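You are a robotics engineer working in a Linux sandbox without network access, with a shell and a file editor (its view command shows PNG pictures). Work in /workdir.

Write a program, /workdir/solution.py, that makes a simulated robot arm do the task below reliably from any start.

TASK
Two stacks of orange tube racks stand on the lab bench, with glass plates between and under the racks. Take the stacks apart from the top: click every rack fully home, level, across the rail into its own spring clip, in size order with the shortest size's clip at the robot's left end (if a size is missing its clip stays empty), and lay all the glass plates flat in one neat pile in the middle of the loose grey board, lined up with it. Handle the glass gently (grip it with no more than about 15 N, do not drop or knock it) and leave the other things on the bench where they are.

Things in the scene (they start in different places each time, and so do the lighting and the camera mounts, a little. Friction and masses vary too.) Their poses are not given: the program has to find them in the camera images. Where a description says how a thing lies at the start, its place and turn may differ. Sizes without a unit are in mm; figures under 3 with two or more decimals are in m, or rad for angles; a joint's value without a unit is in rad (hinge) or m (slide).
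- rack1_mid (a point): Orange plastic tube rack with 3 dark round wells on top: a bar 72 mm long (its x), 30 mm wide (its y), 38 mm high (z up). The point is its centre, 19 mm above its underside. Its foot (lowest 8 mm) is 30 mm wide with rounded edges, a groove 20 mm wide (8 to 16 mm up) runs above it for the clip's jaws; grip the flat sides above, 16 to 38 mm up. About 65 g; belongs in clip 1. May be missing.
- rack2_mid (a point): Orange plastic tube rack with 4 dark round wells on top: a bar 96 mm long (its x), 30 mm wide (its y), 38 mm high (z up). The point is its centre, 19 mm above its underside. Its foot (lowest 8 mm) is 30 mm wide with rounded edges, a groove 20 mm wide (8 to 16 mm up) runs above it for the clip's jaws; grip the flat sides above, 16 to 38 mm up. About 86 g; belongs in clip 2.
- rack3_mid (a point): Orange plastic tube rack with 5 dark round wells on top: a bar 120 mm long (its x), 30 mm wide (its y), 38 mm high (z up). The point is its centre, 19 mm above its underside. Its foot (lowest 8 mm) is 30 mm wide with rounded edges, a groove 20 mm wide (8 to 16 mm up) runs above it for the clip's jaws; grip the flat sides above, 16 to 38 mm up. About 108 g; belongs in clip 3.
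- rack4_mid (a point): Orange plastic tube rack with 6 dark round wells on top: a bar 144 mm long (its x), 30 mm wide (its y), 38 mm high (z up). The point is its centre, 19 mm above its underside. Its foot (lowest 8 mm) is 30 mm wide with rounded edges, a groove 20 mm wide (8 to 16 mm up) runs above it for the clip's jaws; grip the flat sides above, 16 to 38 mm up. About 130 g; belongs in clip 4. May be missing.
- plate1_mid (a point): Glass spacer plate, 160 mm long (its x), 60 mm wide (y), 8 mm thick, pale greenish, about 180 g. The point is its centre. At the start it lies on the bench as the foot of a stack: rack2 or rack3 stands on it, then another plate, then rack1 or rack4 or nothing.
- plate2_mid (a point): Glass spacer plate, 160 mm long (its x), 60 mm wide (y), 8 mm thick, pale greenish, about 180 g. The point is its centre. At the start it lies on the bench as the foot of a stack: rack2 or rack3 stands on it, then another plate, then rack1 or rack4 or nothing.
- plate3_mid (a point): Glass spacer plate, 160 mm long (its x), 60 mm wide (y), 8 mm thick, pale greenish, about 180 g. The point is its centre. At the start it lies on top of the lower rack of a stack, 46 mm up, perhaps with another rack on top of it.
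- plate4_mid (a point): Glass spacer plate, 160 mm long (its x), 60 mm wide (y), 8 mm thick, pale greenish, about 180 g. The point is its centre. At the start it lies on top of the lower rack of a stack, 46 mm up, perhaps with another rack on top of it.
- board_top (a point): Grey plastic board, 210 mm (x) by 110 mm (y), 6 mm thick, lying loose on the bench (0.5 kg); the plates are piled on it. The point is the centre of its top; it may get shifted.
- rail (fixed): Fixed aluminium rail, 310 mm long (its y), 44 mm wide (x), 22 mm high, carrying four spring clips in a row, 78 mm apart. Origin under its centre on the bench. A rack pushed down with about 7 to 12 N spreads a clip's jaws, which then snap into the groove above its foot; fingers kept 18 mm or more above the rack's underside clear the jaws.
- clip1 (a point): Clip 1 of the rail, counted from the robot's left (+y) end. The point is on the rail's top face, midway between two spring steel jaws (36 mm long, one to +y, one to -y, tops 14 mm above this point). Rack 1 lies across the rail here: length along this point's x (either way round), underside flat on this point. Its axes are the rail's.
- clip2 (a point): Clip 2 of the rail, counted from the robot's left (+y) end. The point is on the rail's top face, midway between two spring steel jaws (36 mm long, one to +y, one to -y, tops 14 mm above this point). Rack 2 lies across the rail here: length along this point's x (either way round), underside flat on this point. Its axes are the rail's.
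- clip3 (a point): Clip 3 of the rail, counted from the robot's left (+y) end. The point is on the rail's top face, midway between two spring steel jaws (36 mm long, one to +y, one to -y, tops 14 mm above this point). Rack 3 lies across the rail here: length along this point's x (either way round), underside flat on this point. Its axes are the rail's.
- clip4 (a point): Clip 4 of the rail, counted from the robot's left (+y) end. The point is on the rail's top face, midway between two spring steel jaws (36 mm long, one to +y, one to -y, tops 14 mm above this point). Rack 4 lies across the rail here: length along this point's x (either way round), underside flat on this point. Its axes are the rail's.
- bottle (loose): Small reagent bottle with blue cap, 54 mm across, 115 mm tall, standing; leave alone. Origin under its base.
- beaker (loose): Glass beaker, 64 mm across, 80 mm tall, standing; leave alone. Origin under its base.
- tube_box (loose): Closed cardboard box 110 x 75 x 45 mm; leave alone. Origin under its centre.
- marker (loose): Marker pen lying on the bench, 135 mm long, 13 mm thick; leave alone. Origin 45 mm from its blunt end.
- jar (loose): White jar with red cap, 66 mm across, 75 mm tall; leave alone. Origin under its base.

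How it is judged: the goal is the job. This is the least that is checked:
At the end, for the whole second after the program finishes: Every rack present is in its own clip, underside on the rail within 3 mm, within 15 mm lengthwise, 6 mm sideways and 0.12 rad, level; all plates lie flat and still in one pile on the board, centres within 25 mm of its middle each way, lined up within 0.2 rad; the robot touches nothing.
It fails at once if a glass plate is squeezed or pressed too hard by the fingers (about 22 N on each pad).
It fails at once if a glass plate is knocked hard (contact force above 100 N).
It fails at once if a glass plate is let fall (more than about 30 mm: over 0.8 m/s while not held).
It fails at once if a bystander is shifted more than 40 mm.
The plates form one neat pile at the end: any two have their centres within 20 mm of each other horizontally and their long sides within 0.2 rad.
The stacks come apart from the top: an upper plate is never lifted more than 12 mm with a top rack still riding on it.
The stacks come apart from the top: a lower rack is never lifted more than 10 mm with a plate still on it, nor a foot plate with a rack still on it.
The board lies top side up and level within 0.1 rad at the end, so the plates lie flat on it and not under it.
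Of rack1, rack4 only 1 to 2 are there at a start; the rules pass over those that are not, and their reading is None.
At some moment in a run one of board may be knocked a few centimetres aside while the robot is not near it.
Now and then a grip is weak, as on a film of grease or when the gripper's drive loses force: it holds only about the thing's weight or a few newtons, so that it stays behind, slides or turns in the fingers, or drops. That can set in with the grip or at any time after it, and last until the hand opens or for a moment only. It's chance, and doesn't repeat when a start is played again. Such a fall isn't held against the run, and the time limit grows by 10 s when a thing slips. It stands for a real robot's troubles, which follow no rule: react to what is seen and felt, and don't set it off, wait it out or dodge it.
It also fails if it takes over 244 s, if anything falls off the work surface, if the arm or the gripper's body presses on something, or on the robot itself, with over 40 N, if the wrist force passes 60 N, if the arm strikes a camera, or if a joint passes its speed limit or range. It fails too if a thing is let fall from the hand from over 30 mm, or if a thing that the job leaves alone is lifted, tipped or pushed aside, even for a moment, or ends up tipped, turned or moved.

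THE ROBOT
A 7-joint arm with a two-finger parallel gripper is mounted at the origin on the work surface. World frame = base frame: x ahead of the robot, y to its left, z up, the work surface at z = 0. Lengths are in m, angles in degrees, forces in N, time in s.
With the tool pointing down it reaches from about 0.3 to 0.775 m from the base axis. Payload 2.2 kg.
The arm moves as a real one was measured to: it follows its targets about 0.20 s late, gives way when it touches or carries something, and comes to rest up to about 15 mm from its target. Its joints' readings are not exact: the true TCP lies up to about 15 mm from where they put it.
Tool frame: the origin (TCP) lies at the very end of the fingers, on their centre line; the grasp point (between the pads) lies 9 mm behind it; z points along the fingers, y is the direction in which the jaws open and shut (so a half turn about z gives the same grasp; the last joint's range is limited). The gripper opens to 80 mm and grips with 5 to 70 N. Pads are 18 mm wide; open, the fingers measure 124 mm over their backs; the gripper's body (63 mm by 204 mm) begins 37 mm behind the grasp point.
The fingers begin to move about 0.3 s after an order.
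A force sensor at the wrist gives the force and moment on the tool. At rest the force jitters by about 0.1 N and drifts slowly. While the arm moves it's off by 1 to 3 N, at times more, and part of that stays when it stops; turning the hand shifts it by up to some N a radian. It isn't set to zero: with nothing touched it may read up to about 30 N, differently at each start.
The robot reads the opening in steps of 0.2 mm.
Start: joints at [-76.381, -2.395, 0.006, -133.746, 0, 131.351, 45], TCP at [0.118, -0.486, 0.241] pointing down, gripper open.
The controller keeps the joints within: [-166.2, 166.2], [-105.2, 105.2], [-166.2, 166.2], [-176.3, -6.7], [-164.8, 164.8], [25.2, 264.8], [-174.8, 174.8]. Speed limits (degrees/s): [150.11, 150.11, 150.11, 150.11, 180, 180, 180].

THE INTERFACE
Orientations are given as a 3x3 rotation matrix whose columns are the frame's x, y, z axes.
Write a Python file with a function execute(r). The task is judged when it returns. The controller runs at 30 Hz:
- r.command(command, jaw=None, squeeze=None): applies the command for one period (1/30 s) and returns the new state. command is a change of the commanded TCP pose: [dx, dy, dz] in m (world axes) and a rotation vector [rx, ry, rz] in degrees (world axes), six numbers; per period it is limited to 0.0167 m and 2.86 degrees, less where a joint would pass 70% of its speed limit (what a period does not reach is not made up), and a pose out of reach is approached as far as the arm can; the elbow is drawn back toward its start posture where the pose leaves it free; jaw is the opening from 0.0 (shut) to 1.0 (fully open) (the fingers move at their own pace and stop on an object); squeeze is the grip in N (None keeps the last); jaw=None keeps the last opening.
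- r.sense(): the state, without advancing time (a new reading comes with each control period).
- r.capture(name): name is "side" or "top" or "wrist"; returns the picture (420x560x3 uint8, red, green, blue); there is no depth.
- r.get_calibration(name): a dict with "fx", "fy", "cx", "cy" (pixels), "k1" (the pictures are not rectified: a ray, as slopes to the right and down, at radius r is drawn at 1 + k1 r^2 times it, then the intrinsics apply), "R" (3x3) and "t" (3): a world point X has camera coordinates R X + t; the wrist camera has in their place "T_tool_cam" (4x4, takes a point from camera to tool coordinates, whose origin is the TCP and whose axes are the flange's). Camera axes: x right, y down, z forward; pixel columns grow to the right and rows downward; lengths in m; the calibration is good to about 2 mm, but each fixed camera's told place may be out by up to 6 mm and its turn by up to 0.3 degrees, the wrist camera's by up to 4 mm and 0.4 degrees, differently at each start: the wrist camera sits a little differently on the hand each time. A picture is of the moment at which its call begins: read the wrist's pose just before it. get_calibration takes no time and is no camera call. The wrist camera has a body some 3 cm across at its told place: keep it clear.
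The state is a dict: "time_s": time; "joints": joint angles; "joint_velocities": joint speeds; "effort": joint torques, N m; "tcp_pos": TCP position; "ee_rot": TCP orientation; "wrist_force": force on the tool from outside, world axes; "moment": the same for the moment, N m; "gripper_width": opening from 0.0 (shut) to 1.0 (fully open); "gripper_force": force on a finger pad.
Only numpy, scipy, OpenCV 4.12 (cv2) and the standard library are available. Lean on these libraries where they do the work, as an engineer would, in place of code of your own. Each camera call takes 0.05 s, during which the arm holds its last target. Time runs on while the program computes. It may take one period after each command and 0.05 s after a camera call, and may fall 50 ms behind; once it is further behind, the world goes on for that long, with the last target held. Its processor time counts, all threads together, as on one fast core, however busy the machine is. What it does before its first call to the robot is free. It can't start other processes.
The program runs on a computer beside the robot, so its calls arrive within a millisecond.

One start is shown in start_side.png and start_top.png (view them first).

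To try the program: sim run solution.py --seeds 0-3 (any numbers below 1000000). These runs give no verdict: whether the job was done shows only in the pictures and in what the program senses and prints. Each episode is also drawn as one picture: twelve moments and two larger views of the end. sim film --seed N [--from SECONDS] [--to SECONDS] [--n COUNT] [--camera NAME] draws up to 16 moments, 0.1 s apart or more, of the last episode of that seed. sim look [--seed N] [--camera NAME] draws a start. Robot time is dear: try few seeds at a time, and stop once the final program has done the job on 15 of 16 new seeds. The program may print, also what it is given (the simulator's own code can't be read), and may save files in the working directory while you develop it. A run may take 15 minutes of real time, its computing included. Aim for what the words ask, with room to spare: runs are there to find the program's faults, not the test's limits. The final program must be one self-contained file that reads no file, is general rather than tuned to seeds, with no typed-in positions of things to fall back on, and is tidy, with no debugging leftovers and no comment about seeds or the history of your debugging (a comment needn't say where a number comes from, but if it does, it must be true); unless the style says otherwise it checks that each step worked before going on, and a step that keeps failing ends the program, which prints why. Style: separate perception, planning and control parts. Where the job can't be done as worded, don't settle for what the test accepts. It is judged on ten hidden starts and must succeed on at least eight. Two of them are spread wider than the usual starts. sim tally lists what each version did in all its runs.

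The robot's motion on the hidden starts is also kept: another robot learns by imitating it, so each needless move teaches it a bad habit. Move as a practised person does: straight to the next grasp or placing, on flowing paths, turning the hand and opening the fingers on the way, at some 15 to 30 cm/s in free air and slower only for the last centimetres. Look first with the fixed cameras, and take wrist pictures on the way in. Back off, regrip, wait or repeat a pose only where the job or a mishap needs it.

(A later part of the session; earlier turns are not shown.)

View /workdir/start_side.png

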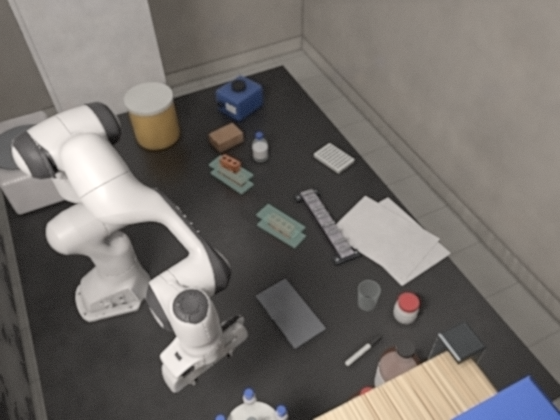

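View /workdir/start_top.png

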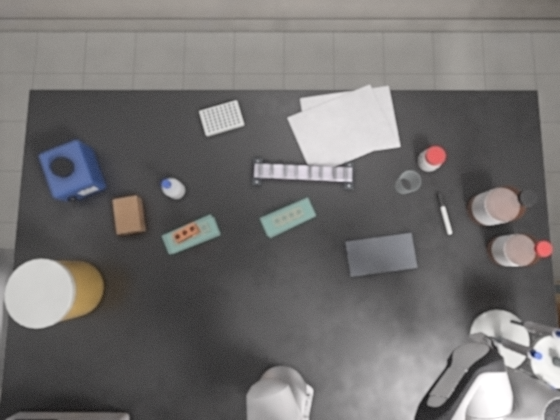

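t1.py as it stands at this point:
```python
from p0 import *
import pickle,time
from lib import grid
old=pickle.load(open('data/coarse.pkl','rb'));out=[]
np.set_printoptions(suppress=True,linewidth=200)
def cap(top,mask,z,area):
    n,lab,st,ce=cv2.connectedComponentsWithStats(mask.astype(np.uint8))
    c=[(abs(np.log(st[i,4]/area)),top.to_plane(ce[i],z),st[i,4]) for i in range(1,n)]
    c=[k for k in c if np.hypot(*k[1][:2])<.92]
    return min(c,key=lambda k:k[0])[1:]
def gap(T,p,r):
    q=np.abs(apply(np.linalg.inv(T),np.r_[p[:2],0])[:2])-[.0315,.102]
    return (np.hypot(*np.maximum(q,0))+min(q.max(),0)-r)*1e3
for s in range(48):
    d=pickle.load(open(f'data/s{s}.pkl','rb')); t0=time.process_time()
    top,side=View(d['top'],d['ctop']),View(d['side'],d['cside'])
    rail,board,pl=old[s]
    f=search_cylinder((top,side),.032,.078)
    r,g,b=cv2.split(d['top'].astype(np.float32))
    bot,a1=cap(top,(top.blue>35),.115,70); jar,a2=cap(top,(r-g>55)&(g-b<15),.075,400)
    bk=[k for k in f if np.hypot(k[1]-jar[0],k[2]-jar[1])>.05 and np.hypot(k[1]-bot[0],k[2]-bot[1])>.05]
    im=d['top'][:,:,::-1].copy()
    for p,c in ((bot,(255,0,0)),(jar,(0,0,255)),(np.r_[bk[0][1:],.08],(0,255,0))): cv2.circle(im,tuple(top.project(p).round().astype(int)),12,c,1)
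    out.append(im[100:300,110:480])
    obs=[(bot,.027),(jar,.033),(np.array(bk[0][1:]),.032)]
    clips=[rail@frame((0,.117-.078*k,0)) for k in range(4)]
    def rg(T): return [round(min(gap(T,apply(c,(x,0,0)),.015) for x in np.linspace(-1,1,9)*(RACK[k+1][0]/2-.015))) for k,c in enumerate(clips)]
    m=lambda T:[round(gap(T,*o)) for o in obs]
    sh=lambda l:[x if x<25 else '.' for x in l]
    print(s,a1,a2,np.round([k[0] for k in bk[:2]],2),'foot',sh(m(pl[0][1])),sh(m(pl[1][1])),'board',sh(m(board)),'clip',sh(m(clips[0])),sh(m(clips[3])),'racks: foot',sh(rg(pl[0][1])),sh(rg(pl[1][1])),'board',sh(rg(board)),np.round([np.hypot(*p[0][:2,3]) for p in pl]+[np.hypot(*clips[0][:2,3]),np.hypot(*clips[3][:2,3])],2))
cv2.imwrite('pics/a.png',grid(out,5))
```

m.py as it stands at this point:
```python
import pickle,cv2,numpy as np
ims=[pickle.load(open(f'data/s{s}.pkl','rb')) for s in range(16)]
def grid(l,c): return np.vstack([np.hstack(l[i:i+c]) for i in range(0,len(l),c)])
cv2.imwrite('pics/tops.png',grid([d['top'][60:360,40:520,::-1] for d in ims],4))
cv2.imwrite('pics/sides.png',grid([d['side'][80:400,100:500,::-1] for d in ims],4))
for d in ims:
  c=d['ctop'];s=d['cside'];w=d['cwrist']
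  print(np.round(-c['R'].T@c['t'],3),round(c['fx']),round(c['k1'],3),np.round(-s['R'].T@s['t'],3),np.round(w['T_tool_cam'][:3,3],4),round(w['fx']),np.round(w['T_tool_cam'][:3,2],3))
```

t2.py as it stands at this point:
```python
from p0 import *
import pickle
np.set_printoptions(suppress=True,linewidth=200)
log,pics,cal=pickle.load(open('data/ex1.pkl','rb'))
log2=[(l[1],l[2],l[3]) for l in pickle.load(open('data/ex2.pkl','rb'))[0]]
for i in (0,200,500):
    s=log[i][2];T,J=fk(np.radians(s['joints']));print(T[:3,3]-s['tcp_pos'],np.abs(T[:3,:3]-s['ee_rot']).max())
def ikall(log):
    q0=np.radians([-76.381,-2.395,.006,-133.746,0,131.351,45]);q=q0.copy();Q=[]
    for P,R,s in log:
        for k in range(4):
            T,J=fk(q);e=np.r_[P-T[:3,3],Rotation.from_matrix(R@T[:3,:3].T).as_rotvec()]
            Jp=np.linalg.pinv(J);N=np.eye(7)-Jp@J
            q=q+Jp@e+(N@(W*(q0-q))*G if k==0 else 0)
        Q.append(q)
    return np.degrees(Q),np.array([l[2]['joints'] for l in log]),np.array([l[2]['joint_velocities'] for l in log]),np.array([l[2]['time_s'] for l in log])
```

```bash
cd /workdir; mkdir -p src; cat > src/a_head.py <<'E'
"""Take two stacks of tube racks and glass plates apart: racks into their clips, plates onto the board.

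Parts: geometry, perception (fixed-camera survey, wrist-camera tracking with self-calibration),
planning (order, grasps, routes), control (servo loop, gripper, contact) and the task itself.
Units are m, rad, N and s. A thing's frame lies at the centre of its top face, z up.
"""
from collections import deque, namedtuple
from functools import lru_cache
from itertools import product

import cv2
import numpy as np
from scipy.optimize import least_squares
from scipy.spatial.transform import Rotation

cv2.setNumThreads(1)

PLATE = np.array([0.160, 0.060, 0.008])
BOARD = np.array([0.210, 0.110, 0.006])
RAIL = np.array([0.044, 0.310, 0.022])
BOX = np.array([0.110, 0.075, 0.045])
RACK_HEIGHT = 0.038
RACK = {k: np.array([0.048 + 0.024 * k, 0.030, RACK_HEIGHT]) for k in (1, 2, 3, 4)}
WELL_PITCH, WELL_SIZE, WELL_RISE = 0.024, 0.017, 0.0008
CLIP_PITCH, JAW_HEIGHT = 0.078, 0.014
BOLTS = [np.array([x, y, -0.0115]) for x in (-0.034, 0.034) for y in (-0.148, 0.148)]
BOLT_RADIUS = 0.004
FULL_OPENING = 0.080


class Failure(Exception):
    """The job cannot go on."""


class Mishap(Exception):
    """A step went wrong and is worth another try."""


# ======================================================================== geometry

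def frame(position, yaw=0.0):
    c, s = np.cos(yaw), np.sin(yaw)
    T = np.eye(4)
    T[:2, :2] = [[c, -s], [s, c]]
    T[:3, 3] = position
    return T


def twist(v):
    """The pose given by a shift and a rotation vector."""
    T = np.eye(4)
    T[:3, :3] = cv2.Rodrigues(np.array(v[3:], float))[0]
    T[:3, 3] = v[:3]
    return T


def apply(T, X):
    return np.asarray(X) @ T[:3, :3].T + T[:3, 3]


def gap(A, B):
    """Shift and rotation vector, in the common axes, that take pose B to pose A."""
    return np.r_[A[:3, 3] - B[:3, 3], Rotation.from_matrix(A[:3, :3] @ B[:3, :3].T).as_rotvec()]


def moved(T, v):
    """Pose T after the shift and rotation vector v; undoes gap."""
    return frame(T[:3, 3] + v[:3]) @ twist(np.r_[0, 0, 0, v[3:]]) @ frame(-T[:3, 3]) @ T


def relative(A, B):
    """Pose B seen from frame A."""
    return np.linalg.solve(A, B)


def carry(A, B):
    """Matrix that expresses a small motion of frame A as a motion of the attached frame B."""
    T = relative(A, B)
    M = np.kron(np.eye(2), T[:3, :3].T)
    M[:3, 3:] = T[:3, :3].T @ np.cross(np.eye(3), T[:3, 3]).T
    return M


def yaw_of(T):
    return np.arctan2(T[1, 0], T[0, 0])


def wrap(angle, period=2 * np.pi):
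    return (angle + period / 2) % period - period / 2


def tilt_of(T):
    return np.arccos(np.clip(T[2, 2], -1, 1))


def corners(size):
    """Corners of a box in its own frame: the top four anticlockwise, then the bottom four."""
    top = np.array([[1, -1, 0], [1, 1, 0], [-1, 1, 0], [-1, -1, 0]]) * size / 2
    return np.vstack([top, top - [0, 0, size[2]]])


DOWN = twist([0, 0, 0, np.pi, 0, 0])
HALF_TURN = frame((0, 0, 0), np.pi)


def hand_pose(p):
    """Tool pose of the hand coordinates (x, y, z, yaw, pitch, roll); zero angles point it down."""
    T = frame(p[:3])
    T[:3, :3] = Rotation.from_euler("ZYX", p[3:]).as_matrix()
    return T @ DOWN


def hand_coordinates(T, yaw_near):
    p = np.r_[T[:3, 3], Rotation.from_matrix((T @ DOWN)[:3, :3]).as_euler("ZYX")]
    p[3] = yaw_near + wrap(p[3] - yaw_near)
    return p


LINKS = [twist([0, 0, 0, alpha * np.pi / 2, 0, 0]) @ frame((a, 0, d)) for a, d, alpha in (
    (0, 0.333, 0), (0, 0, -1), (0, 0.316, 1), (0.0825, 0, 1), (-0.0825, 0.384, -1), (0, 0, 1), (0.088, 0, 1))]
LAST_LINK = frame((0, 0, 0.2192), -np.pi / 4)


def kinematics(q):
    """Tool pose and its Jacobian (world axes) at the joint angles q."""
    T, joints = np.eye(4), []
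    for link, angle in zip(LINKS, q):
        T = T @ link @ frame((0, 0, 0), angle)
        joints.append(T)
    T, joints = T @ LAST_LINK, np.array(joints)
    axes = joints[:, :3, 2]
    return T, np.vstack([np.cross(axes, T[:3, 3] - joints[:, :3, 3]).T, axes.T])

E
cat > src/b_percep.py <<'E'

# ======================================================================== perception

class Thing:
    """A box-shaped thing. Its pose is in the world, or in the tool frame while it is held."""

    def __init__(self, kind, size, pose, number=None):
        self.kind, self.size, self.pose, self.number = kind, size, pose, number
        self.held = False
        self.sightings = 0

    def __str__(self):
        return f"{self.kind} {self.number}" if self.number else self.kind

    def identify(self, number):
        self.number, self.size = number, RACK[number]


Obstacle = namedtuple("Obstacle", "x y yaw half_x half_y radius top")


def box_obstacle(pose, size, pad=0.0):
    top = apply(pose, corners(size))[:, 2].max()
    return Obstacle(pose[0, 3], pose[1, 3], yaw_of(pose), size[0] / 2, size[1] / 2, pad, top)


def plan_distance(X, o):
    """Signed distance, seen from above, from the points X to an obstacle."""
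    dx, dy = X[..., 0] - o.x, X[..., 1] - o.y
    c, s = np.cos(o.yaw), np.sin(o.yaw)
    a, b = np.abs(c * dx + s * dy) - o.half_x, np.abs(c * dy - s * dx) - o.half_y
    return np.hypot(np.maximum(a, 0), np.maximum(b, 0)) + np.minimum(np.maximum(a, b), 0) - o.radius


class View:
    """One picture: its camera model, colour features and a mask of the pixels that may be used."""

    def __init__(self, image, cal, pose=None, joints=None):
        if pose is None:
            pose = frame(-cal["R"].T @ cal["t"])
            pose[:3, :3] = cal["R"].T
        self.pose, self.joints, self.k1 = pose, joints, cal["k1"]
        self.focal, self.centre = np.array([cal["fx"], cal["fy"]]), np.array([cal["cx"], cal["cy"]])
        few = image[::8, ::8].reshape(-1, 3) + 1.0
        few /= few.mean(1, keepdims=True)
        neutral = np.ptp(few, axis=1) <= np.quantile(np.ptp(few, axis=1), 0.5)
        r, g, b = cv2.split(cv2.transform(image.astype(np.float32), np.diag(1 / np.median(few[neutral], axis=0))))
        self.grey, self.green, self.blue = (r + g + b) / 3, g - r, b - r
        self.clear = np.ones_like(self.grey)

    @property
    def coloured(self):
        """Equally high on green glass and on orange plastic, zero on anything grey."""
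        return 4 * self.green - 3 * self.blue

    def project(self, X):
        P = (X - self.pose[:3, 3]) @ self.pose[:3, :3]
        u = np.clip(P[..., :2] / np.maximum(P[..., 2:], 1e-3), -2.5, 2.5)
        return u * (1 + self.k1 * (u[..., :1] ** 2 + u[..., 1:] ** 2)) * self.focal + self.centre

    def to_plane(self, uv, z):
        drawn = u = (np.asarray(uv, float) - self.centre) / self.focal
        for _ in range(3):
            u = drawn / (1 + self.k1 * (u ** 2).sum(-1, keepdims=True))
        ray = np.concatenate([u, np.ones_like(u[..., :1])], -1) @ self.pose[:3, :3].T
        return self.pose[:3, 3] + ray * (z - self.pose[2, 3]) / ray[..., 2:]

    def hide(self, solids):
        """Use every pixel but those behind the given convex solids (arrays of world points)."""
        self.clear = np.ones_like(self.grey)
        for points in solids:
            hull = cv2.convexHull(self.project(points).round().astype(np.int32))
            cv2.fillConvexPoly(self.clear, hull, 0)
            cv2.polylines(self.clear, [hull], True, 0, 5)


def sample(image, uv):
    return cv2.remap(image, uv.astype(np.float32), None, cv2.INTER_LINEAR)


def grid_points(xs, ys, z):
    return np.stack(np.broadcast_arrays(xs[None], ys[:, None], z), -1)


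def gradients(image):
    return cv2.Sobel(image, -1, 1, 0, scale=0.25), cv2.Sobel(image, -1, 0, 1, scale=0.25)


def fan(reach, step):
    """Turns within +-reach degrees, in rad."""
    return np.radians(step * np.arange(-(reach // step), reach // step + 1))


def search_outline(layers, guess, size, span, turns, res, contrast, weakest=0.0, fill=None):
    """Best (score, pose) of a rectangle that is brighter inside, within span and turns of the guess.

    layers are (view, feature) pairs. weakest weights the worst of the four sides;
    fill is the feature level expected inside.
    """
    half = np.round(size[:2] / 2 / res).astype(int)
    free = int(np.ceil(span / res))
    extent = half + free + 2
    n = int(np.hypot(*extent)) + 1
    axis = np.arange(-n, n + 1) * res
    X = apply(guess, grid_points(axis, axis, 0.0))
    patches = []
    for view, feature in layers:
        uv = view.project(X)
        patches.append(cv2.merge([sample(feature, uv), cv2.erode(sample(view.clear, uv), None)]))

    def cut(image, dx, dy):
        x, y = extent + (dx, dy) - free
        return image[y:y + 2 * free + 1, x:x + 2 * free + 1]

    best = (-np.inf, guess)
    for turn in turns:
        turned = frame((0, 0, 0), turn)
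        warp = np.c_[turned[:2, :2], n - turned[:2, :2] @ extent]
        sides = 0
        for patch in patches:
            f, usable = cv2.split(cv2.warpAffine(patch, warp, tuple(2 * extent + 1),
                                                 flags=cv2.INTER_LINEAR | cv2.WARP_INVERSE_MAP))
            gx, gy = gradients(f)
            weight = usable / np.sqrt(gx * gx + gy * gy + contrast ** 2)
            ex, ey = cv2.blur(gx * weight, (1, 2 * half[1] - 1)), cv2.blur(gy * weight, (2 * half[0] - 1, 1))
            sides = sides + np.stack([cut(ex, -half[0], 0), -cut(ex, half[0], 0),
                                      cut(ey, 0, -half[1]), -cut(ey, 0, half[1])])
            if fill:
                sides = sides + 0.5 * cut(cv2.blur(np.clip(f / fill, 0, 1), tuple(2 * half - 1)), 0, 0)
        _, score, _, at = cv2.minMaxLoc(((1 - weakest) * sides.mean(0) + weakest * sides.min(0)) / len(patches))
        if score > best[0]:
            best = (score, guess @ turned @ frame(np.r_[(np.array(at) - free) * res, 0]))
    return best


def board_feature(view):
    return view.grey + 4 * np.clip(view.blue, -3, 12)


# ---------------------------------------------------------------- survey with the fixed cameras

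REACH_XS, REACH_YS = np.arange(0.15, 0.85, 0.004), np.arange(-0.6, 0.6, 0.004)
REACH_MIDDLE = (REACH_XS.mean(), REACH_YS.mean())
SURVEY_ERROR = 0.006


def bench_map(view, feature, z):
    """A feature seen from above on the plane at height z, over the arm's reach."""
    return sample(feature, view.project(grid_points(REACH_XS, REACH_YS, z)))


def map_peak(score):
    _, top, _, (i, j) = cv2.minMaxLoc(score)
    return top, REACH_XS[i], REACH_YS[j]


def polar_kernel(reach):
    n = int(reach / (REACH_XS[1] - REACH_XS[0])) + 1
    y, x = np.mgrid[-n:n + 1, -n:n + 1] * (REACH_XS[1] - REACH_XS[0])
    return np.hypot(x, y), np.arctan2(y, x)


def survey_rail(views):
    score, pose = search_outline([(v, v.grey) for v in views], frame((*REACH_MIDDLE, RAIL[2])), RAIL,
                                 0.35, fan(60, 2.5), 0.005, 25, weakest=0.3)
    if score < 0.3:
        raise Failure("the rail was not found")
    return Thing("rail", RAIL, pose)


def survey_board(views):
    score, pose = search_outline([(v, board_feature(v)) for v in views], frame((*REACH_MIDDLE, BOARD[2])), BOARD,
                                 0.5, fan(90, 4), 0.005, 12, weakest=0.5)
    if score < 0.3:
        raise Failure("the board was not found")
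    return Thing("board", BOARD, pose)


def survey_stacks(views):
    """The two stacks, each a list of things from the bottom up. The hidden lower rack is only guessed."""
    top, layers = views[0], [(v, v.coloured) for v in views]
    step = RACK_HEIGHT + PLATE[2]
    glass = ((top.green > 12) & (top.coloured > 25)).astype(np.float32)
    density = cv2.GaussianBlur(bench_map(top, glass, step + PLATE[2]), (0, 0), 11)
    stacks = []
    for _ in range(2):
        amount, x, y = map_peak(density)
        if amount < 0.04:
            raise Failure("fewer than two stacks were found")
        _, upper = search_outline(layers, frame((x, y, step + PLATE[2])), PLATE, 0.06, fan(90, 5), 0.004, 25, fill=40)
        _, foot = search_outline(layers, upper @ frame((0, 0, -step)), PLATE, 0.024, fan(39, 3), 0.003, 25, fill=40)
        stack = [Thing("plate", PLATE, foot), Thing("rack", RACK[3], upper @ frame((0, 0, -PLATE[2]))),
                 Thing("plate", PLATE, upper)]
        fits = {k: search_outline([(top, -top.green)], upper @ frame((0, 0, RACK_HEIGHT)), RACK[k],
                                  0.035, fan(48, 4), 0.003, 40, weakest=0.5) for k in (1, 4)}
        number = max(fits, key=lambda k: fits[k][0])
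        if fits[number][0] > 0.2:
            stack.append(Thing("rack", RACK[number], fits[number][1], number))
        stacks.append(stack)
        density[plan_distance(grid_points(REACH_XS, REACH_YS, 0.0), box_obstacle(upper, PLATE)) < 0.06] = 0
    return stacks


def survey_cap(views, colour, radius, z):
    """Where both cameras see a disc of the given colour at height z."""
    rho, _ = polar_kernel(radius + 0.02)
    disc, surround = rho < radius, (rho > radius + 0.006) & (rho < radius + 0.02)
    kernel = disc / disc.sum() - surround / surround.sum()
    return map_peak(np.minimum(*[cv2.filter2D(bench_map(v, np.maximum(colour(v), 0), z), -1, kernel) for v in views]))[1:]


def survey_beaker(views, radius, height, taken):
    """Where both cameras see a colourless rim and base, away from the obstacles already known."""
    rho, angle = polar_kernel(radius + 0.01)
    rim = np.exp(-0.5 * ((rho - radius) / 0.0024) ** 2)
    score = 0
    for view in views:
        feature = cv2.GaussianBlur(view.grey + 2 * view.green, (0, 0), 0.6)
        plain = cv2.erode((np.abs(view.green) < 18).astype(np.float32), None, iterations=3)
        for z in (0.0, height):
            gx, gy = gradients(bench_map(view, feature, z))
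            weight = bench_map(view, plain, z) / (gx * gx + gy * gy + 16)
            score = (score + cv2.filter2D((gx * gx - gy * gy) * weight, -1, rim * np.cos(2 * angle))
                     + cv2.filter2D(2 * gx * gy * weight, -1, rim * np.sin(2 * angle)))
    for obstacle in taken:
        score[plan_distance(grid_points(REACH_XS, REACH_YS, 0.0), obstacle) < radius - SURVEY_ERROR] = 0
    return map_peak(score)[1:]


def survey_bystanders(views, things):
    """Bottle (cap and body), jar, box and beaker as obstacles. The marker is too low to be in the way."""
    def cylinder(at, radius, top):
        return Obstacle(*at, 0.0, 0.0, 0.0, radius + SURVEY_ERROR, top)

    bottle = survey_cap(views, lambda v: v.blue, 0.013, 0.110)
    jar = survey_cap(views, lambda v: -v.green - 1.5 * np.abs(v.green - v.blue), 0.033, 0.073)
    _, box = search_outline([(v, np.maximum(-v.blue, 0)) for v in views], frame((*REACH_MIDDLE, BOX[2])), BOX,
                            0.55, fan(90, 10), 0.006, 30, weakest=0.5, fill=40)
    found = [cylinder(bottle, 0.014, 0.115), cylinder(bottle, 0.027, 0.095), cylinder(jar, 0.033, 0.075),
             box_obstacle(box, BOX, SURVEY_ERROR)]
    beaker = survey_beaker(views, 0.032, 0.080, found + [box_obstacle(t.pose, t.size) for t in things])
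    return found + [cylinder(beaker, 0.032, 0.080)]


# ---------------------------------------------------------------- features in wrist pictures

Edges = namedtuple("Edges", "points along")          # model edges, with the brighter side on their left
Marks = namedtuple("Marks", "points pixels normals")  # model points and the image lines they belong on


def join(parts):
    return type(parts[0])(*(np.concatenate(column) for column in zip(*parts)))


def segment(a, b, step):
    a, b = np.array(a, float), np.array(b, float)
    length = np.linalg.norm(b - a)
    n = max(int(length / step), 2)
    return Edges(a + (b - a) * (np.arange(n)[:, None] + 0.5) / n, np.tile((b - a) / length, (n, 1)))


def ring(centre, radius, n=12):
    a = np.arange(n) * 2 * np.pi / n
    return Edges(centre + radius * np.c_[np.cos(a), np.sin(a), 0 * a], np.c_[-np.sin(a), np.cos(a), 0 * a])


def silhouette(size, eye):
    """The four sides of a flat box's outline: a side's lower edge where the eye sees that side."""
    top, sides = corners(size)[:4], []
    for a, b in zip(top, np.roll(top, -1, axis=0)):
        middle = (a + b) / 2
        drop = [0, 0, -size[2] * ((eye - middle) @ middle > 0)]
        sides.append(segment(a + drop, b + drop, 0.004))
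    return sides


def pad_edges(opening):
    """Where the dark pads meet the white fingers, and the pads' tips."""
    def both(a, b):
        a, b = (np.array(p) / 1000 + [0, opening / 2, 0] for p in (a, b))
        return [segment(a, b, 0.001), segment(b * [1, -1, 1], a * [1, -1, 1], 0.001)]

    seams = both((9, 9.6, -2), (9, 9.6, -15)) + both((7, 7.8, -16.5), (-7, 7.8, -16.5))
    return join(seams), join(both((9, 2, 0.2), (9, 7, 0.2)))


def finger_solids(opening):
    pad = list(product((-0.010, 0.010), (0, 0.015), (0.001, -0.018)))
    shank = list(product((-0.011, 0.011), (0.007, 0.015), (-0.015,))) + \
        list(product((-0.012, 0.012), (0.002, 0.028), (-0.046,)))
    return [(np.array(part) + [0, opening / 2, 0]) * [1, side, 1] for part in (pad, shank) for side in (1, -1)]


def drawn_edges(view, pose, edges):
    """Pixels, directions and normals (towards the brighter side) of model edges."""
    uv = view.project(apply(pose, edges.points))
    along = view.project(apply(pose, edges.points + 0.001 * edges.along)) - uv
    along /= np.linalg.norm(along, axis=1, keepdims=True) + 1e-9
    return uv, along, np.c_[along[:, 1], -along[:, 0]]


def edge_scores(view, feature, pose, edges, shifts, contrast, signed=True):
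    """How well the edges, shifted in their own frame by each of the shifts, lie on image edges."""
    _, _, normals = drawn_edges(view, pose, edges)
    at = view.project(apply(pose, edges.points + shifts[:, None]))
    step = sample(feature, at + 1.3 * normals) - sample(feature, at - 1.3 * normals)
    return ((step if signed else np.abs(step)) / (np.abs(step) + contrast) * sample(view.clear, at)).mean(1)


def find_edges(view, feature, pose, edges, reach, contrast, signed=True):
    """Marks for the image edges within reach pixels of the model's, and the number of points in view."""
    uv, along, normals = drawn_edges(view, pose, edges)
    steps = np.arange(-reach - 2, reach + 3)
    line = uv[:, None] + steps[:, None] * normals[:, None]
    profile = sum(sample(feature, line + k * along[:, None]) for k in (-1.5, 0, 1.5)) / 3
    slope = profile[:, 2:] - profile[:, :-2]
    slope = slope if signed else np.abs(slope)
    inner = slope[:, 1:-1]
    peak = (inner >= slope[:, :-2]) & (inner > slope[:, 2:])
    i, k = np.arange(len(uv)), np.argmax(inner * peak * (1 - 0.5 * (steps[2:-2] / reach) ** 2), axis=1)
    a, b, c = slope[i, k], slope[i, k + 1], slope[i, k + 2]
    offset = k - reach + 0.5 * (a - c) / np.minimum(a - 2 * b + c, -1e-6)
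    in_view = sample(view.clear, line).min(axis=1) > 0.99
    good = in_view & peak[i, k] & (b > contrast)
    return Marks(edges.points[good], (uv + offset[:, None] * normals)[good], normals[good]), in_view.sum()


def mark_errors(view, pose, marks):
    return ((view.project(apply(pose, marks.points)) - marks.pixels) * marks.normals).sum(axis=1)


def find_wells(view, z):
    """Pixels and diameters of the round dark holes in orange faces, taken as lying level at height z."""
    orange = -view.blue / (2 * view.grey + 20)
    level = cv2.dilate(cv2.blur(orange, (5, 5)), np.ones((31, 31), np.uint8))
    mask = ((orange > 0.55 * level) & (level > 0.2)).astype(np.uint8)
    contours, tree = cv2.findContours(mask, cv2.RETR_CCOMP, cv2.CHAIN_APPROX_NONE)
    centres, sizes = [], []
    for contour, (_, _, _, parent) in zip(contours, tree[0] if contours else []):
        if parent >= 0 and len(contour) > 30:
            rim = (1000 * view.to_plane(contour[:, 0], z)[:, :2]).astype(np.float32)
            centre, (short, long), _ = cv2.fitEllipse(rim)
            if short > 0.7 * long and abs(cv2.contourArea(rim) / (np.pi / 4 * short * long) - 1) < 0.06:
                centres.append([centre[0] / 1000, centre[1] / 1000, z])
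                sizes.append((short + long) / 2000)
    return np.reshape(centres, (-1, 3)), np.array(sizes)


def well_marks(view, row, number):
    """Marks for a row of wells, given in order from the rack's +x end."""
    points = np.array([[((number + 1) / 2 - i) * WELL_PITCH, 0, WELL_RISE] for i in range(len(row))])
    return Marks(np.repeat(points, 2, axis=0), np.repeat(view.project(row), 2, axis=0), np.tile(np.eye(2), (len(row), 1)))


def well_rows(centres, sizes):
    """The wells grouped into straight rows of neighbours."""
    rows, left = [], set(range(len(centres)))
    while left:
        group = [left.pop()]
        for i in group:
            near = {j for j in left if 1.1 < np.linalg.norm(centres[i] - centres[j]) / sizes[i] < 1.8}
            left -= near
            group += near
        if len(group) > 1:
            row = centres[group]
            axis = np.linalg.svd(row - row.mean(axis=0))[2][0]
            rows.append(row[np.argsort(row @ axis)])
    return rows


# ---------------------------------------------------------------- tracking and self-calibration

Fit = namedtuple("Fit", "delta covariance pose")
FIXED, SETTLED = np.array([1e-5] * 6), np.array([0.002, 0.002, 0.002, 0.01, 0.015, 0.02])
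SURVEYED = np.array([0.006, 0.006, 0.0002, 0.001, 0.001, 0.03])
LOOSE = np.array([0.02, 0.02, 0.0005, 0.004, 0.004, 0.3])
FALLEN = np.array([0.02, 0.02, 0.02, 0.15, 0.15, 0.3])
GRIPPED = np.array([0.008, 0.0002, 0.004, 0.004, 0.1, 0.004])


class Tracker:
    """Kalman filter over the joints' offsets, the wrist camera's seat and the poses of things."""

    PICTURE_NOISE = np.diag(np.square([0.0003] * 3 + [0.002] * 3))

    def __init__(self, cal):
        self.cal = cal
        self.offsets, self.mount = np.zeros(7), np.array(cal["T_tool_cam"])
        self.covariance = np.diag(np.square([0.012] * 7 + [0.0025] * 3 + [0.005] * 3))
        self.slots = {}

    def tool(self, joints):
        return kinematics(joints + self.offsets)[0]

    def view(self, image, joints):
        return View(image, self.cal, self.tool(joints) @ self.mount, joints)

    def world_pose(self, thing, joints):
        return self.tool(joints) @ thing.pose if thing.held else thing.pose

    def put(self, thing, pose, sigma, held=False):
        """Start a thing's estimate afresh."""
        if thing not in self.slots:
            self.slots[thing] = slice(len(self.covariance), len(self.covariance) + 6)
            self.covariance = np.pad(self.covariance, (0, 6))
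        slot = self.slots[thing]
        self.covariance[slot], self.covariance[:, slot] = 0, 0
        self.covariance[slot, slot] = np.diag(np.square(sigma))
        thing.pose, thing.held, thing.sightings = pose, held, 0

    def predict(self, thing, joints):
        """A thing's world pose, how it seems to move with the filter's state, and its uncertainty."""
        tool, jacobian = kinematics(joints + self.offsets)
        pose = tool @ thing.pose if thing.held else thing.pose
        H = np.zeros((6, len(self.covariance)))
        if not thing.held:
            H[:, :7] = -carry(frame(tool[:3, 3]), pose) @ jacobian
        H[:, 7:13] = -carry(tool @ self.mount, pose)
        H[:, self.slots[thing]] = np.eye(6)
        return pose, H, H @ self.covariance @ H.T + self.PICTURE_NOISE

    def spread(self, thing, joints):
        """Standard deviations of a thing's pose relative to the camera."""
        return np.sqrt(np.diag(self.predict(thing, joints)[2]))

    def fit(self, view, thing, marks, start):
        """The pose near start that best suits both the marks and the filter; changes nothing."""
        pose, _, S = self.predict(thing, view.joints)
        root = np.linalg.cholesky(S)
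        noise = 0.35 * np.sqrt(max(len(marks.points) / 8, 1))

        def residuals(w):
            e = mark_errors(view, pose @ twist(root @ w), marks)
            return np.r_[np.sign(e) * np.sqrt(np.log1p(e * e)) / noise, w]

        first = np.linalg.solve(root, gap(relative(pose, start), np.eye(4)))
        result = least_squares(residuals, first, method="lm", max_nfev=70, xtol=1e-3, ftol=1e-3)
        delta = root @ result.x
        return Fit(delta, root @ np.linalg.inv(result.jac.T @ result.jac) @ root.T, pose @ twist(delta))

    def accept(self, view, thing, fit):
        """Update the filter with a fit, unless that is implausible."""
        _, H, S = self.predict(thing, view.joints)
        if fit.delta @ np.linalg.solve(S, fit.delta) > 36:
            return False
        gain = np.linalg.solve(S, H @ self.covariance).T
        change = gain @ fit.delta
        self.covariance -= gain @ (S - fit.covariance) @ gain.T
        self.covariance = (self.covariance + self.covariance.T) / 2
        self.offsets = self.offsets + change[:7]
        self.mount = self.mount @ twist(change[7:13])
        for other, slot in self.slots.items():
            other.pose = other.pose @ twist(change[slot])
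        view.pose = self.tool(view.joints) @ self.mount
        thing.sightings += 1
        return True


class Eyes:
    """Measures things in wrist pictures. Each see_... method tells whether it succeeded."""

    def __init__(self, tracker):
        self.tracker = tracker
        self.fingers = Thing("fingers", None, np.eye(4))
        tracker.put(self.fingers, np.eye(4), [0.0003, 0.0002, 0.0003, 0.001, 0.001, 0.001], held=True)

    def see_fingers(self, view, opening):
        """Calibrates the camera's seat on the hand."""
        tool, feature = self.tracker.tool(view.joints), 100 * np.log(view.grey + 10)
        seams, tips = pad_edges(opening)
        reach = np.arange(-7, 8) * 0.0008
        shifts = np.array(list(product(reach, repeat=3)))
        scores = edge_scores(view, feature, tool, seams, shifts, 30) + \
            0.3 * edge_scores(view, feature, tool, tips, shifts, 30, signed=False)
        pose = tool @ frame(shifts[scores.argmax()])
        for _ in range(2):
            marks = join([find_edges(view, feature, pose, seams, 2, 12)[0],
                          find_edges(view, feature, pose, tips, 2, 12, signed=False)[0]])
            fit = self.tracker.fit(view, self.fingers, marks, pose)
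            pose = fit.pose
        good = (np.abs(mark_errors(view, pose, marks)) < 0.8).sum() > 0.6 * len(seams.points)
        return good and self.tracker.accept(view, self.fingers, fit)

    def fit_outline(self, view, thing, feature, contrast, start, reaches):
        """Fit of a flat thing's outline, or None unless an end and most of what is in view match."""
        pose = start
        for reach in reaches:
            sides = silhouette(thing.size, relative(pose, view.pose)[:3, 3])
            found = [find_edges(view, feature, pose, side, reach, contrast) for side in sides]
            marks = join([m for m, _ in found])
            if len(marks.points) < 20:
                return None
            fit = self.tracker.fit(view, thing, marks, pose)
            pose = fit.pose
        matched = np.array([(np.abs(mark_errors(view, pose, m)) < 1.2).sum() for m, _ in found])
        in_view = sum(n for _, n in found)
        good = matched[0::2].max() >= 6 and matched[1::2].max() >= 10 and matched.sum() > 0.65 * in_view
        return fit if good else None

    def see_flat(self, view, thing, span=0.0, turn=0):
        """A plate or the board: close to where it is expected, or else within span and turn degrees."""
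        feature, contrast = (view.green, 1.5) if thing.kind == "plate" else (board_feature(view), 5)
        pose, spread = self.tracker.world_pose(thing, view.joints), self.tracker.spread(thing, view.joints)
        if thing.held or spread[:2].max() < 0.003:
            fit = self.fit_outline(view, thing, feature, contrast, pose, (8, 4, 2))
            if fit and self.tracker.accept(view, thing, fit):
                return True
        if not span:
            return False
        heights = (0,) if spread[2] < 0.002 else (-1.2 * spread[2], 0, 1.2 * spread[2])
        _, start = max((search_outline([(view, feature)], pose @ frame((0, 0, dz)), thing.size, span, fan(turn, 2.5),
                                       0.002, 2 * contrast) for dz in heights), key=lambda found: found[0])
        before = (thing.pose, self.tracker.covariance.copy(), thing.sightings)
        if thing.sightings:
            self.tracker.put(thing, thing.pose, np.maximum(spread, LOOSE))
        fit = self.fit_outline(view, thing, feature, contrast, start, (5, 3, 2))
        if fit and self.tracker.accept(view, thing, fit):
            return True
        thing.pose, self.tracker.covariance, thing.sightings = before
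        return False

    def see_rack(self, view, rack, numbers):
        """A standing rack whose wells are all in view; tells its size from among the given numbers."""
        pose = rack.pose
        for row in well_rows(*find_wells(view, pose[2, 3] + WELL_RISE)):
            number, axis = len(row) - 2, row[-1] - row[0]
            pitch = np.linalg.norm(axis) / (len(row) - 1)
            if number not in numbers or np.linalg.norm(row.mean(axis=0) - pose[:3, 3]) > 0.05:
                continue
            beyond = view.project(row[[0, -1]] + np.outer([-1, 1], axis) / (len(row) - 1) * 1.4)
            if len(numbers) > 1 and number < max(numbers) and sample(view.clear, beyond[None]).min() < 0.99:
                continue
            row = row[::-1] if axis @ pose[:3, 0] > 0 else row
            eye, axis = view.pose[:3, 3], row[0] - row[-1]
            start = frame(eye + (row.mean(axis=0) - eye) * WELL_PITCH / pitch - [0, 0, WELL_RISE],
                          np.arctan2(axis[1], axis[0]))
            if self.fit_wells(view, rack, well_marks(view, row, number), start):
                rack.identify(number)
                return True
        return False

    def see_rack_close(self, view, rack):
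        """A rack between the fingers, of which only the wells on the camera's side are in view."""
        pose = self.tracker.world_pose(rack, view.joints)
        for row in well_rows(*find_wells(view, pose[2, 3] + WELL_RISE)):
            local = apply(np.linalg.inv(pose), row)
            if np.abs(local[:, 1]).max() < 0.012 and len(row) <= rack.number + 2:
                ahead = 1 if relative(pose, view.pose)[0, 3] > 0 else -1
                marks = well_marks(view, row[np.argsort(-ahead * local[:, 0])], rack.number)
                return self.fit_wells(view, rack, marks._replace(points=marks.points * [ahead, 1, 1]), pose)
        return False

    def fit_wells(self, view, rack, marks, start):
        fit = self.tracker.fit(view, rack, marks, start, robust=False)
        return np.abs(mark_errors(view, fit.pose, marks)).max() < 2.0 and self.tracker.accept(view, rack, fit)

    def see_rail(self, view, rail):
        """The rail, by at least one of its bolts and its long edges."""
        reach = np.minimum(3 * self.tracker.spread(rail, view.joints)[:2] + 0.002, 0.025)
        shifts = grid_points(*(np.arange(-r, r, 0.0008) for r in reach), 0.0).reshape(-1, 3)
        bolts, found = [], []
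        for centre in BOLTS:
            if sample(view.clear, view.project(apply(rail.pose, [[centre]]))).item() > 0.99:
                rim = ring(centre, BOLT_RADIUS)
                scores = edge_scores(view, view.grey, rail.pose, rim, shifts, 20)
                if scores.max() > 0.62:
                    found.append(shifts[scores.argmax()])
                    bolts.append(find_edges(view, view.grey, rail.pose @ frame(found[-1]), rim, 2, 8)[0])
        if not bolts:
            return False
        bolts = join(bolts)
        fit = self.tracker.fit(view, rail, bolts, rail.pose @ frame(np.mean(found, axis=0)), robust=False)
        c = corners(RAIL)
        edges = join([segment(c[0], c[1], 0.008), segment(c[2], c[3], 0.008)])
        for reach in (4, 2):
            sides, in_view = find_edges(view, view.grey, fit.pose, edges, reach, 10)
            fit = self.tracker.fit(view, rail, join([bolts, sides]), fit.pose)
        good = (np.abs(mark_errors(view, fit.pose, sides)) < 1.2).sum() > max(0.4 * in_view, 6)
        return good and np.median(np.abs(mark_errors(view, fit.pose, bolts))) < 1 and self.tracker.accept(view, rail, fit)

    def peek(self, view, foot, rack, numbers):
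        """Improve the guesses of the rack and the foot plate that show through an upper plate."""
        fits = {k: search_outline([(view, -view.green)], rack.pose, RACK[k], 0.03, fan(45, 3), 0.002, 5, weakest=0.5)
                for k in numbers}
        best, *others = sorted(fits, key=lambda k: -fits[k][0])
        if fits[best][0] > 0.4:
            rack.pose = fits[best][1]
            if all(fits[k][0] < 0.7 * fits[best][0] for k in others):
                rack.identify(best)
E
python3 - <<'E'
s=open('/workdir/src/b_percep.py').read()
s=s.replace("def fit(self, view, thing, marks, start):","def fit(self, view, thing, marks, start, robust=True):")
s=s.replace("return np.r_[np.sign(e) * np.sqrt(np.log1p(e * e)) / noise, w]","return np.r_[(np.sign(e) * np.sqrt(np.log1p(e * e)) if robust else e) / noise, w]")
s=s.replace("def peek(self, view, foot, rack, numbers):","def peek(self, view, rack, numbers):").replace("Improve the guesses of the rack and the foot plate that show through an upper plate.","Improve the guess of the rack that shows through an upper plate.")
open('/workdir/src/b_percep.py','w').write(s)
E
cat src/a_head.py src/b_percep.py > per.py
cat > t8.py <<'E'
from per import *
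import pickle,time
np.set_printoptions(suppress=True,linewidth=200,precision=2)
old=pickle.load(open('data/coarse.pkl','rb'));M=[];S={}
for s in range(48):
    d=pickle.load(open(f'data/s{s}.pkl','rb'));t0=time.process_time()
    vs=View(d['top'],d['ctop']),View(d['side'],d['cside'])
    rail,board,st=survey_rail(vs),survey_board(vs),survey_stacks(vs)
    by=survey_bystanders(vs,[rail,board]+[k[0] for k in st]);t1=time.process_time()
    S[s]=(rail,board,st,by)
    tr=Tracker(d['cwrist']);ey=Eyes(tr);ok=ey.see_fingers(tr.view(d['wrist'],np.radians(d['s']['joints'])),.08)
    m=gap(tr.mount,d['cwrist']['T_tool_cam'])*1e3;M.append(m)
    print(s,np.abs(rail.pose-old[s][0])[:3,3].max().round(3),np.abs(board.pose-old[s][1])[:3,3].max().round(3),[k[-1].number for k in st],[p[2] for p in old[s][2]],np.array(by[-1][:2]),round(t1-t0,2),ok,m,round(time.process_time()-t1,3))
print(np.mean(M,0),np.std(M,0));pickle.dump(S,open('data/survey.pkl','wb'))
# replay ex2
log,pics,cal=pickle.load(open('data/ex2.pkl','rb'));rail,board,st,by=S[3];tr=Tracker(cal['wrist']);ey=Eyes(tr)
for t in (rail,board): tr.put(t,t.pose,SURVEYED)
for k in st: tr.put(k[-1],k[-1].pose,LOOSE)
for i,(s,im) in enumerate(pics):
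    t0=time.process_time();q=np.radians(s['joints']);v=tr.view(im,q);r=[]
    if i==0: print(ey.see_fingers(v,.08),gap(tr.mount,cal['wrist']['T_tool_cam'])*1e3)
    v.hide([apply(tr.tool(q),f) for f in finger_solids(.08)])
    r=[ey.see_rack(v,k[-1],(1,4)) for k in st]+[ey.see_flat(v,board,.03,10),ey.see_rail(v,rail)]
    print(i,np.array(r)*1,round(time.process_time()-t0,3),np.degrees(tr.offsets),gap(tr.mount,cal['wrist']['T_tool_cam'])*1e3,tr.spread(rail,q)[:3]*1e3,relative(tr.tool(q),rail.pose)[:3,3]*1e3)
E
python3 t8.py
```

```text
0 0.001 0.003 [1, 4] [1, 4] [ 0.61 -0.34] 0.28 True [ 2.3  -0.59  2.72 -3.58  1.96  3.59] 0.036
1 0.001 0.002 [1, 4] [1, 4] [ 0.6  -0.32] 0.29 True [ 1.84  3.    2.39  1.97  2.32 -3.61] 0.033
2 0.002 0.002 [1, 4] [1, 4] [ 0.74 -0.41] 0.32 True [ 3.44  0.37  1.01  2.26  2.14 -2.93] 0.029
3 0.002 0.003 [1, 4] [1, 4] [ 0.63 -0.29] 0.32 True [-0.04  0.63  2.85 -1.49  1.39  1.42] 0.028
4 0.002 0.003 [None, 1] [None, 1] [ 0.65 -0.32] 0.3 True [ 0.15  0.66 -1.64  0.8   0.45 -0.81] 0.032
5 0.002 0.002 [None, 4] [None, 4] [ 0.59 -0.35] 0.31 True [-2.19  0.03  0.06 -2.99 -0.44  2.48] 0.028
6 0.002 0.002 [None, 4] [None, 4] [ 0.59 -0.36] 0.29 True [ 0.28 -0.51  4.17  1.2   2.22 -1.02] 0.028
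7 0.002 0.003 [1, 4] [1, 4] [ 0.6  -0.28] 0.28 True [ 0.69  1.78  2.12 -1.53  1.37  0.54] 0.024
8 0.002 0.003 [1, 4] [1, 4] [ 0.62 -0.31] 0.28 True [ 1.07  2.08  2.04 -2.17  0.97  0.87] 0.028
9 0.002 0.003 [1, 4] [1, 4] [ 0.65 -0.38] 0.27 True [ 0.48 -0.51  2.56 -2.11  0.78  3.35] 0.022
10 0.003 0.003 [None, 4] [None, 4] [ 0.64 -0.36] 0.25 True [ 3.1   2.9  -0.15  0.73  1.58 -2.77] 0.028
11 0.004 0.002 [1, 4] [1, 4] [ 0.63 -0.34] 0.28 True [ 3.66 -0.06  0.16  3.58  2.17 -3.05] 0.025
12 0.004 0.003 [None, 1] [None, 1] [ 0.65 -0.33] 0.28 True [-1.18  1.19  3.74 -1.35  1.1   2.45] 0.029
13 0.004 0.003 [None, 4] [None, 4] [ 0.61 -0.31] 0.31 True [ 0.5  -0.9   3.2  -0.14  1.54  0.64] 0.03
14 0.003 0.003 [None, 4] [None, 4] [ 0.61 -0.33] 0.3 True [ 2.67 -0.33  2.04 -2.43  1.72  1.84] 0.032
15 0.001 0.002 [None, 1] [None, 1] [ 0.64 -0.3 ] 0.3 True [-0.16  3.87  3.54 -4.56  0.8   1.43] 0.03
16 0.002 0.002 [1, 4] [1, 4] [ 0.59 -0.35] 0.29 True [ 2.18  1.5   3.53 -0.4   1.27  0.67] 0.028
17 0.002 0.003 [None, 1] [None, 1] [ 0.61 -0.35] 0.31 True [-2.02  1.46  3.47  0.32  0.96 -1.75] 0.029
18 0.002 0.002 [None, 4] [None, 4] [ 0.62 -0.3 ] 0.28 True [ 2.38  0.19  4.1   2.59  2.64 -2.68] 0.027
19 0.001 0.003 [None, 1] [None, 1] [ 0.72 -0.38] 0.3 True [ 1.71  2.75  1.63  1.43  0.18 -2.88] 0.029
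20 0.002 0.003 [1, 4] [1, 4] [ 0.58 -0.28] 0.3 True [ 0.1   0.4   2.74 -1.42  1.27 -0.23] 0.034
21 0.004 0.002 [1, 4] [1, 4] [ 0.59 -0.33] 0.32 True [-0.31  0.62  2.01 -1.9   0.37  0.98] 0.031
22 0.003 0.003 [1, 4] [1, 4] [ 0.62 -0.32] 0.31 True [ 2.36  0.31  0.07 -0.83  1.17  1.06] 0.029
23 0.004 0.003 [1, 4] [1, 4] [ 0.59 -0.34] 0.32 True [ 1.51  0.31  4.37 -0.89  1.31 -0.61] 0.028
24 0.001 0.002 [None, 4] [None, 4] [ 0.63 -0.35] 0.31 True [-2.05  3.39 -0.12 -1.97  0.74 -1.81] 0.028
25 0.004 0.002 [1, 4] [1, 4] [ 0.64 -0.31] 0.3 True [ 2.15  2.99  1.83  1.47  1.87 -3.46] 0.03
26 0.003 0.003 [1, 4] [1, 4] [ 0.62 -0.33] 0.28 True [ 3.17  1.41  2.76  2.48  2.29 -3.17] 0.026
27 0.004 0.004 [None, 1] [None, 1] [ 0.68 -0.3 ] 0.3 True [ 0.96 -1.27 -0.12  1.75  0.53 -0.36] 0.03
28 0.002 0.005 [1, 4] [1, 4] [ 0.61 -0.34] 0.33 True [-0.18  2.29 -0.52 -3.96 -0.58  1.95] 0.031
29 0.003 0.001 [1, 4] [1, 4] [ 0.71 -0.45] 0.3 True [ 2.36  0.5   3.83 -6.29  2.02  5.65] 0.03
30 0.002 0.003 [1, 4] [1, 4] [ 0.58 -0.29] 0.32 True [ 3.01  0.68  0.1  -0.19  1.1   0.97] 0.031
31 0.003 0.018 [None, 1] [None, 1] [ 0.65 -0.31] 0.29 True [-1.44 -1.67  1.34  3.01 -0.34 -1.16] 0.029
32 0.003 0.003 [1, 4] [1, 4] [ 0.67 -0.38] 0.3 True [-0.17  1.31  3.18 -0.81  1.3   0.5 ] 0.029
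33 0.003 0.002 [None, 1] [None, 1] [ 0.61 -0.37] 0.29 True [-2.8   0.25  1.19  6.93 -0.07 -7.56] 0.027
34 0.002 0.002 [1, 4] [1, 4] [ 0.61 -0.32] 0.27 True [ 3.32  2.21  1.75 -3.34  1.    1.36] 0.027
35 0.002 0.001 [None, 1] [None, 1] [ 0.66 -0.32] 0.27 True [ 3.28 -0.11 -1.   -0.99  1.57  1.54] 0.027
36 0.002 0.005 [None, 1] [None, 1] [ 0.62 -0.32] 0.31 True [ 0.74 -0.65 -0.62 -0.27  1.01  0.96] 0.029
37 0.002 0.003 [1, 4] [1, 4] [ 0.69 -0.31] 0.3 True [ 1.85  2.14  0.38 -5.99  0.83  4.06] 0.034
38 0.003 0.002 [1, 4] [1, 4] [ 0.61 -0.36] 0.32 True [ 2.56  0.01  2.4  -2.84  1.54  2.73] 0.032
39 0.002 0.002 [1, 4] [1, 4] [ 0.65 -0.34] 0.3 True [-1.02 -0.74  1.18  3.55  0.57 -2.39] 0.029
40 0.004 0.003 [None, 1] [None, 1] [ 0.64 -0.32] 0.33 True [ 1.61  3.16 -1.1  -4.17  1.15  1.83] 0.028
41 0.003 0.003 [1, 4] [1, 4] [ 0.63 -0.34] 0.31 True [-1.61  0.74  3.75 -1.64  0.53 -0.21] 0.028
42 0.002 0.004 [1, 4] [1, 4] [ 0.67 -0.38] 0.29 True [ 1.6   2.2   1.38 -4.54  0.52  3.3 ] 0.026
43 0.003 0.004 [1, 4] [1, 4] [ 0.66 -0.31] 0.29 True [-1.94  0.76  1.98  4.46  0.07 -5.85] 0.03
44 0.0 0.002 [1, 4] [1, 4] [ 0.75 -0.42] 0.33 True [ 0.4   3.07  3.67  0.71  2.36 -4.11] 0.029
45 0.003 0.002 [None, 4] [None, 4] [ 0.63 -0.33] 0.29 True [ 2.69  0.91  0.8   4.81  1.51 -5.34] 0.025
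46 0.003 0.002 [None, 4] [None, 4] [ 0.61 -0.37] 0.27 True [-1.49  0.69  1.65 -0.05 -0.2  -0.67] 0.024
47 0.003 0.003 [None, 1] [None, 1] [ 0.69 -0.33] 0.28 True [-0.3   1.43 -1.5  -0.52 -0.27 -0.48] 0.028
[ 0.86  0.98  1.69 -0.44  1.09 -0.27] [1.76 1.33 1.63 2.8  0.8  2.71]
True [ 0.13  0.64  2.82 -1.28  1.43  1.4 ]
0 [0 0 0 0] 0.062 [0. 0. 0. 0. 0. 0. 0.] [ 0.13  0.64  2.82 -1.28  1.43  1.4 ] [11.01 14.41  8.2 ] [ 198.42 -319.78  183.2 ]
1 [0 0 0 0] 0.021 [0. 0. 0. 0. 0. 0. 0.] [ 0.13  0.64  2.82 -1.28  1.43  1.4 ] [11.06 14.07  8.46] [ 199.43 -241.17  166.73]
2 [0 1 0 0] 0.022 [ 0.07  0.26  0.08 -0.17  0.05  0.04 -0.  ] [ 0.1   0.64  2.81 -1.27  1.78  1.4 ] [ 8.01 12.44  2.67] [ 206.26 -233.82  102.53]
3 [0 0 1 1] 0.044 [ 0.02  0.44 -0.    0.38  1.45 -1.13 -0.49] [-0.    1.35  2.74  4.41  2.2   3.26] [0.71 1.13 1.62] [167.96  77.05 155.35]
4 [1 0 1 0] 0.035 [-0.04  0.34  0.01  0.19  1.69 -1.1  -0.54] [-0.04  1.45  2.74  5.11  2.69  3.5 ] [0.82 1.23 1.53] [140.81 131.93 161.53]
5 [1 0 1 0] 0.023 [-0.06  0.29  0.11  0.1   1.63 -0.86 -0.49] [-0.1   1.51  2.65  5.58  3.23  3.78] [0.87 1.15 1.09] [135.68 130.08  95.36]
6 [1 0 1 1] 0.043 [-0.17  0.33  0.29  0.21  1.85 -0.99 -0.55] [-0.77  1.21  2.59  2.18  3.03  2.73] [0.67 0.49 0.65] [-179.9    58.39  119.18]
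7 [1 0 1 1] 0.043 [-0.15  0.31  0.29  0.18  1.98 -1.16 -0.42] [-1.11  0.76  2.46 -0.84  3.35  1.78] [0.58 0.46 0.6 ] [-143.1  -128.31  119.53]
8 [0 0 1 0] 0.031 [-0.15  0.32  0.3   0.18  1.99 -1.13 -0.43] [-1.11  0.74  2.49 -0.93  3.22  1.73] [2.02 1.13 0.74] [-321.99   73.87  110.97]
9 [0 0 1 1] 0.024 [-0.22  0.25  0.24  0.09  1.97 -1.17 -0.77] [-1.16  0.67  2.42 -1.2   3.68  1.14] [0.78 0.62 0.68] [-271.13  228.09  107.24]
10 [0 0 1 0] 0.016 [-0.22  0.25  0.24  0.09  1.97 -1.17 -0.77] [-1.16  0.67  2.42 -1.2   3.68  1.14] [0.76 0.65 0.76] [-271.12  229.21   21.83]
11 [0 0 1 1] 0.023 [-0.25  0.24  0.26  0.07  1.99 -1.18 -0.82] [-1.18  0.68  2.4  -1.16  3.73  1.11] [0.68 0.53 0.61] [-272.64  229.84  115.73]
12 [0 0 1 1] 0.037 [-0.27  0.26  0.23  0.04  2.03 -1.14 -0.97] [-1.12  0.72  2.26 -1.19  3.26  0.96] [0.39 0.42 0.61] [ -9.02 164.82 124.93]
13 [0 0 1 1] 0.037 [-0.28  0.28  0.22  0.01  2.04 -1.06 -1.03] [-1.07  0.72  2.14 -1.15  3.05  0.89] [0.39 0.4  0.59] [  4.61 128.18 125.2 ]
14 [0 0 0 1] 0.021 [-0.36  0.33  0.32  0.04  2.05 -1.02 -1.07] [-1.06  0.73  2.09 -1.15  2.83  0.85] [0.38 0.39 0.51] [  7.21 121.47  45.63]
15 [0 0 0 1] 0.022 [-0.33  0.39  0.31  0.08  2.02 -1.03 -1.  ] [-1.01  0.69  2.06 -1.47  2.25  0.81] [0.36 0.37 0.4 ] [  2.47   0.15 117.51]
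16 [0 0 0 1] 0.022 [-0.32  0.4   0.32  0.07  2.02 -1.02 -0.96] [-1.    0.67  2.03 -1.66  1.97  0.79] [0.35 0.36 0.38] [  8.   -26.94 131.7 ]
17 [0 0 0 1] 0.021 [-0.34  0.41  0.34  0.07  2.01 -1.01 -0.96] [-1.04  0.64  1.96 -1.67  1.99  0.78] [0.35 0.37 0.38] [  5.94 -32.28  51.48]
18 [0 0 0 1] 0.022 [-0.35  0.4   0.34  0.04  2.01 -1.   -0.96] [-1.05  0.63  1.93 -1.75  1.95  0.75] [0.35 0.36 0.39] [  0.86 -90.84 119.49]
19 [0 0 0 1] 0.021 [-0.34  0.39  0.34  0.02  2.02 -1.   -0.95] [-1.06  0.62  1.9  -1.81  1.94  0.73] [0.35 0.35 0.4 ] [   4.72 -105.87  135.44]
20 [0 0 0 1] 0.023 [-0.35  0.38  0.34 -0.01  2.01 -0.98 -0.96] [-1.1   0.6   1.85 -1.8   2.05  0.73] [0.35 0.35 0.41] [   3.51 -110.08   53.08]
21 [0 0 0 1] 0.022 [-0.35  0.4   0.34  0.02  1.99 -0.98 -0.95] [-1.04  0.6   1.79 -1.76  2.15  0.74] [0.34 0.37 0.36] [-97.04 -44.38 120.38]
22 [0 0 0 1] 0.023 [-0.37  0.41  0.36  0.04  1.98 -1.   -0.95] [-1.    0.59  1.75 -1.78  2.24  0.72] [0.34 0.37 0.36] [-104.96   -9.4   134.37]
```

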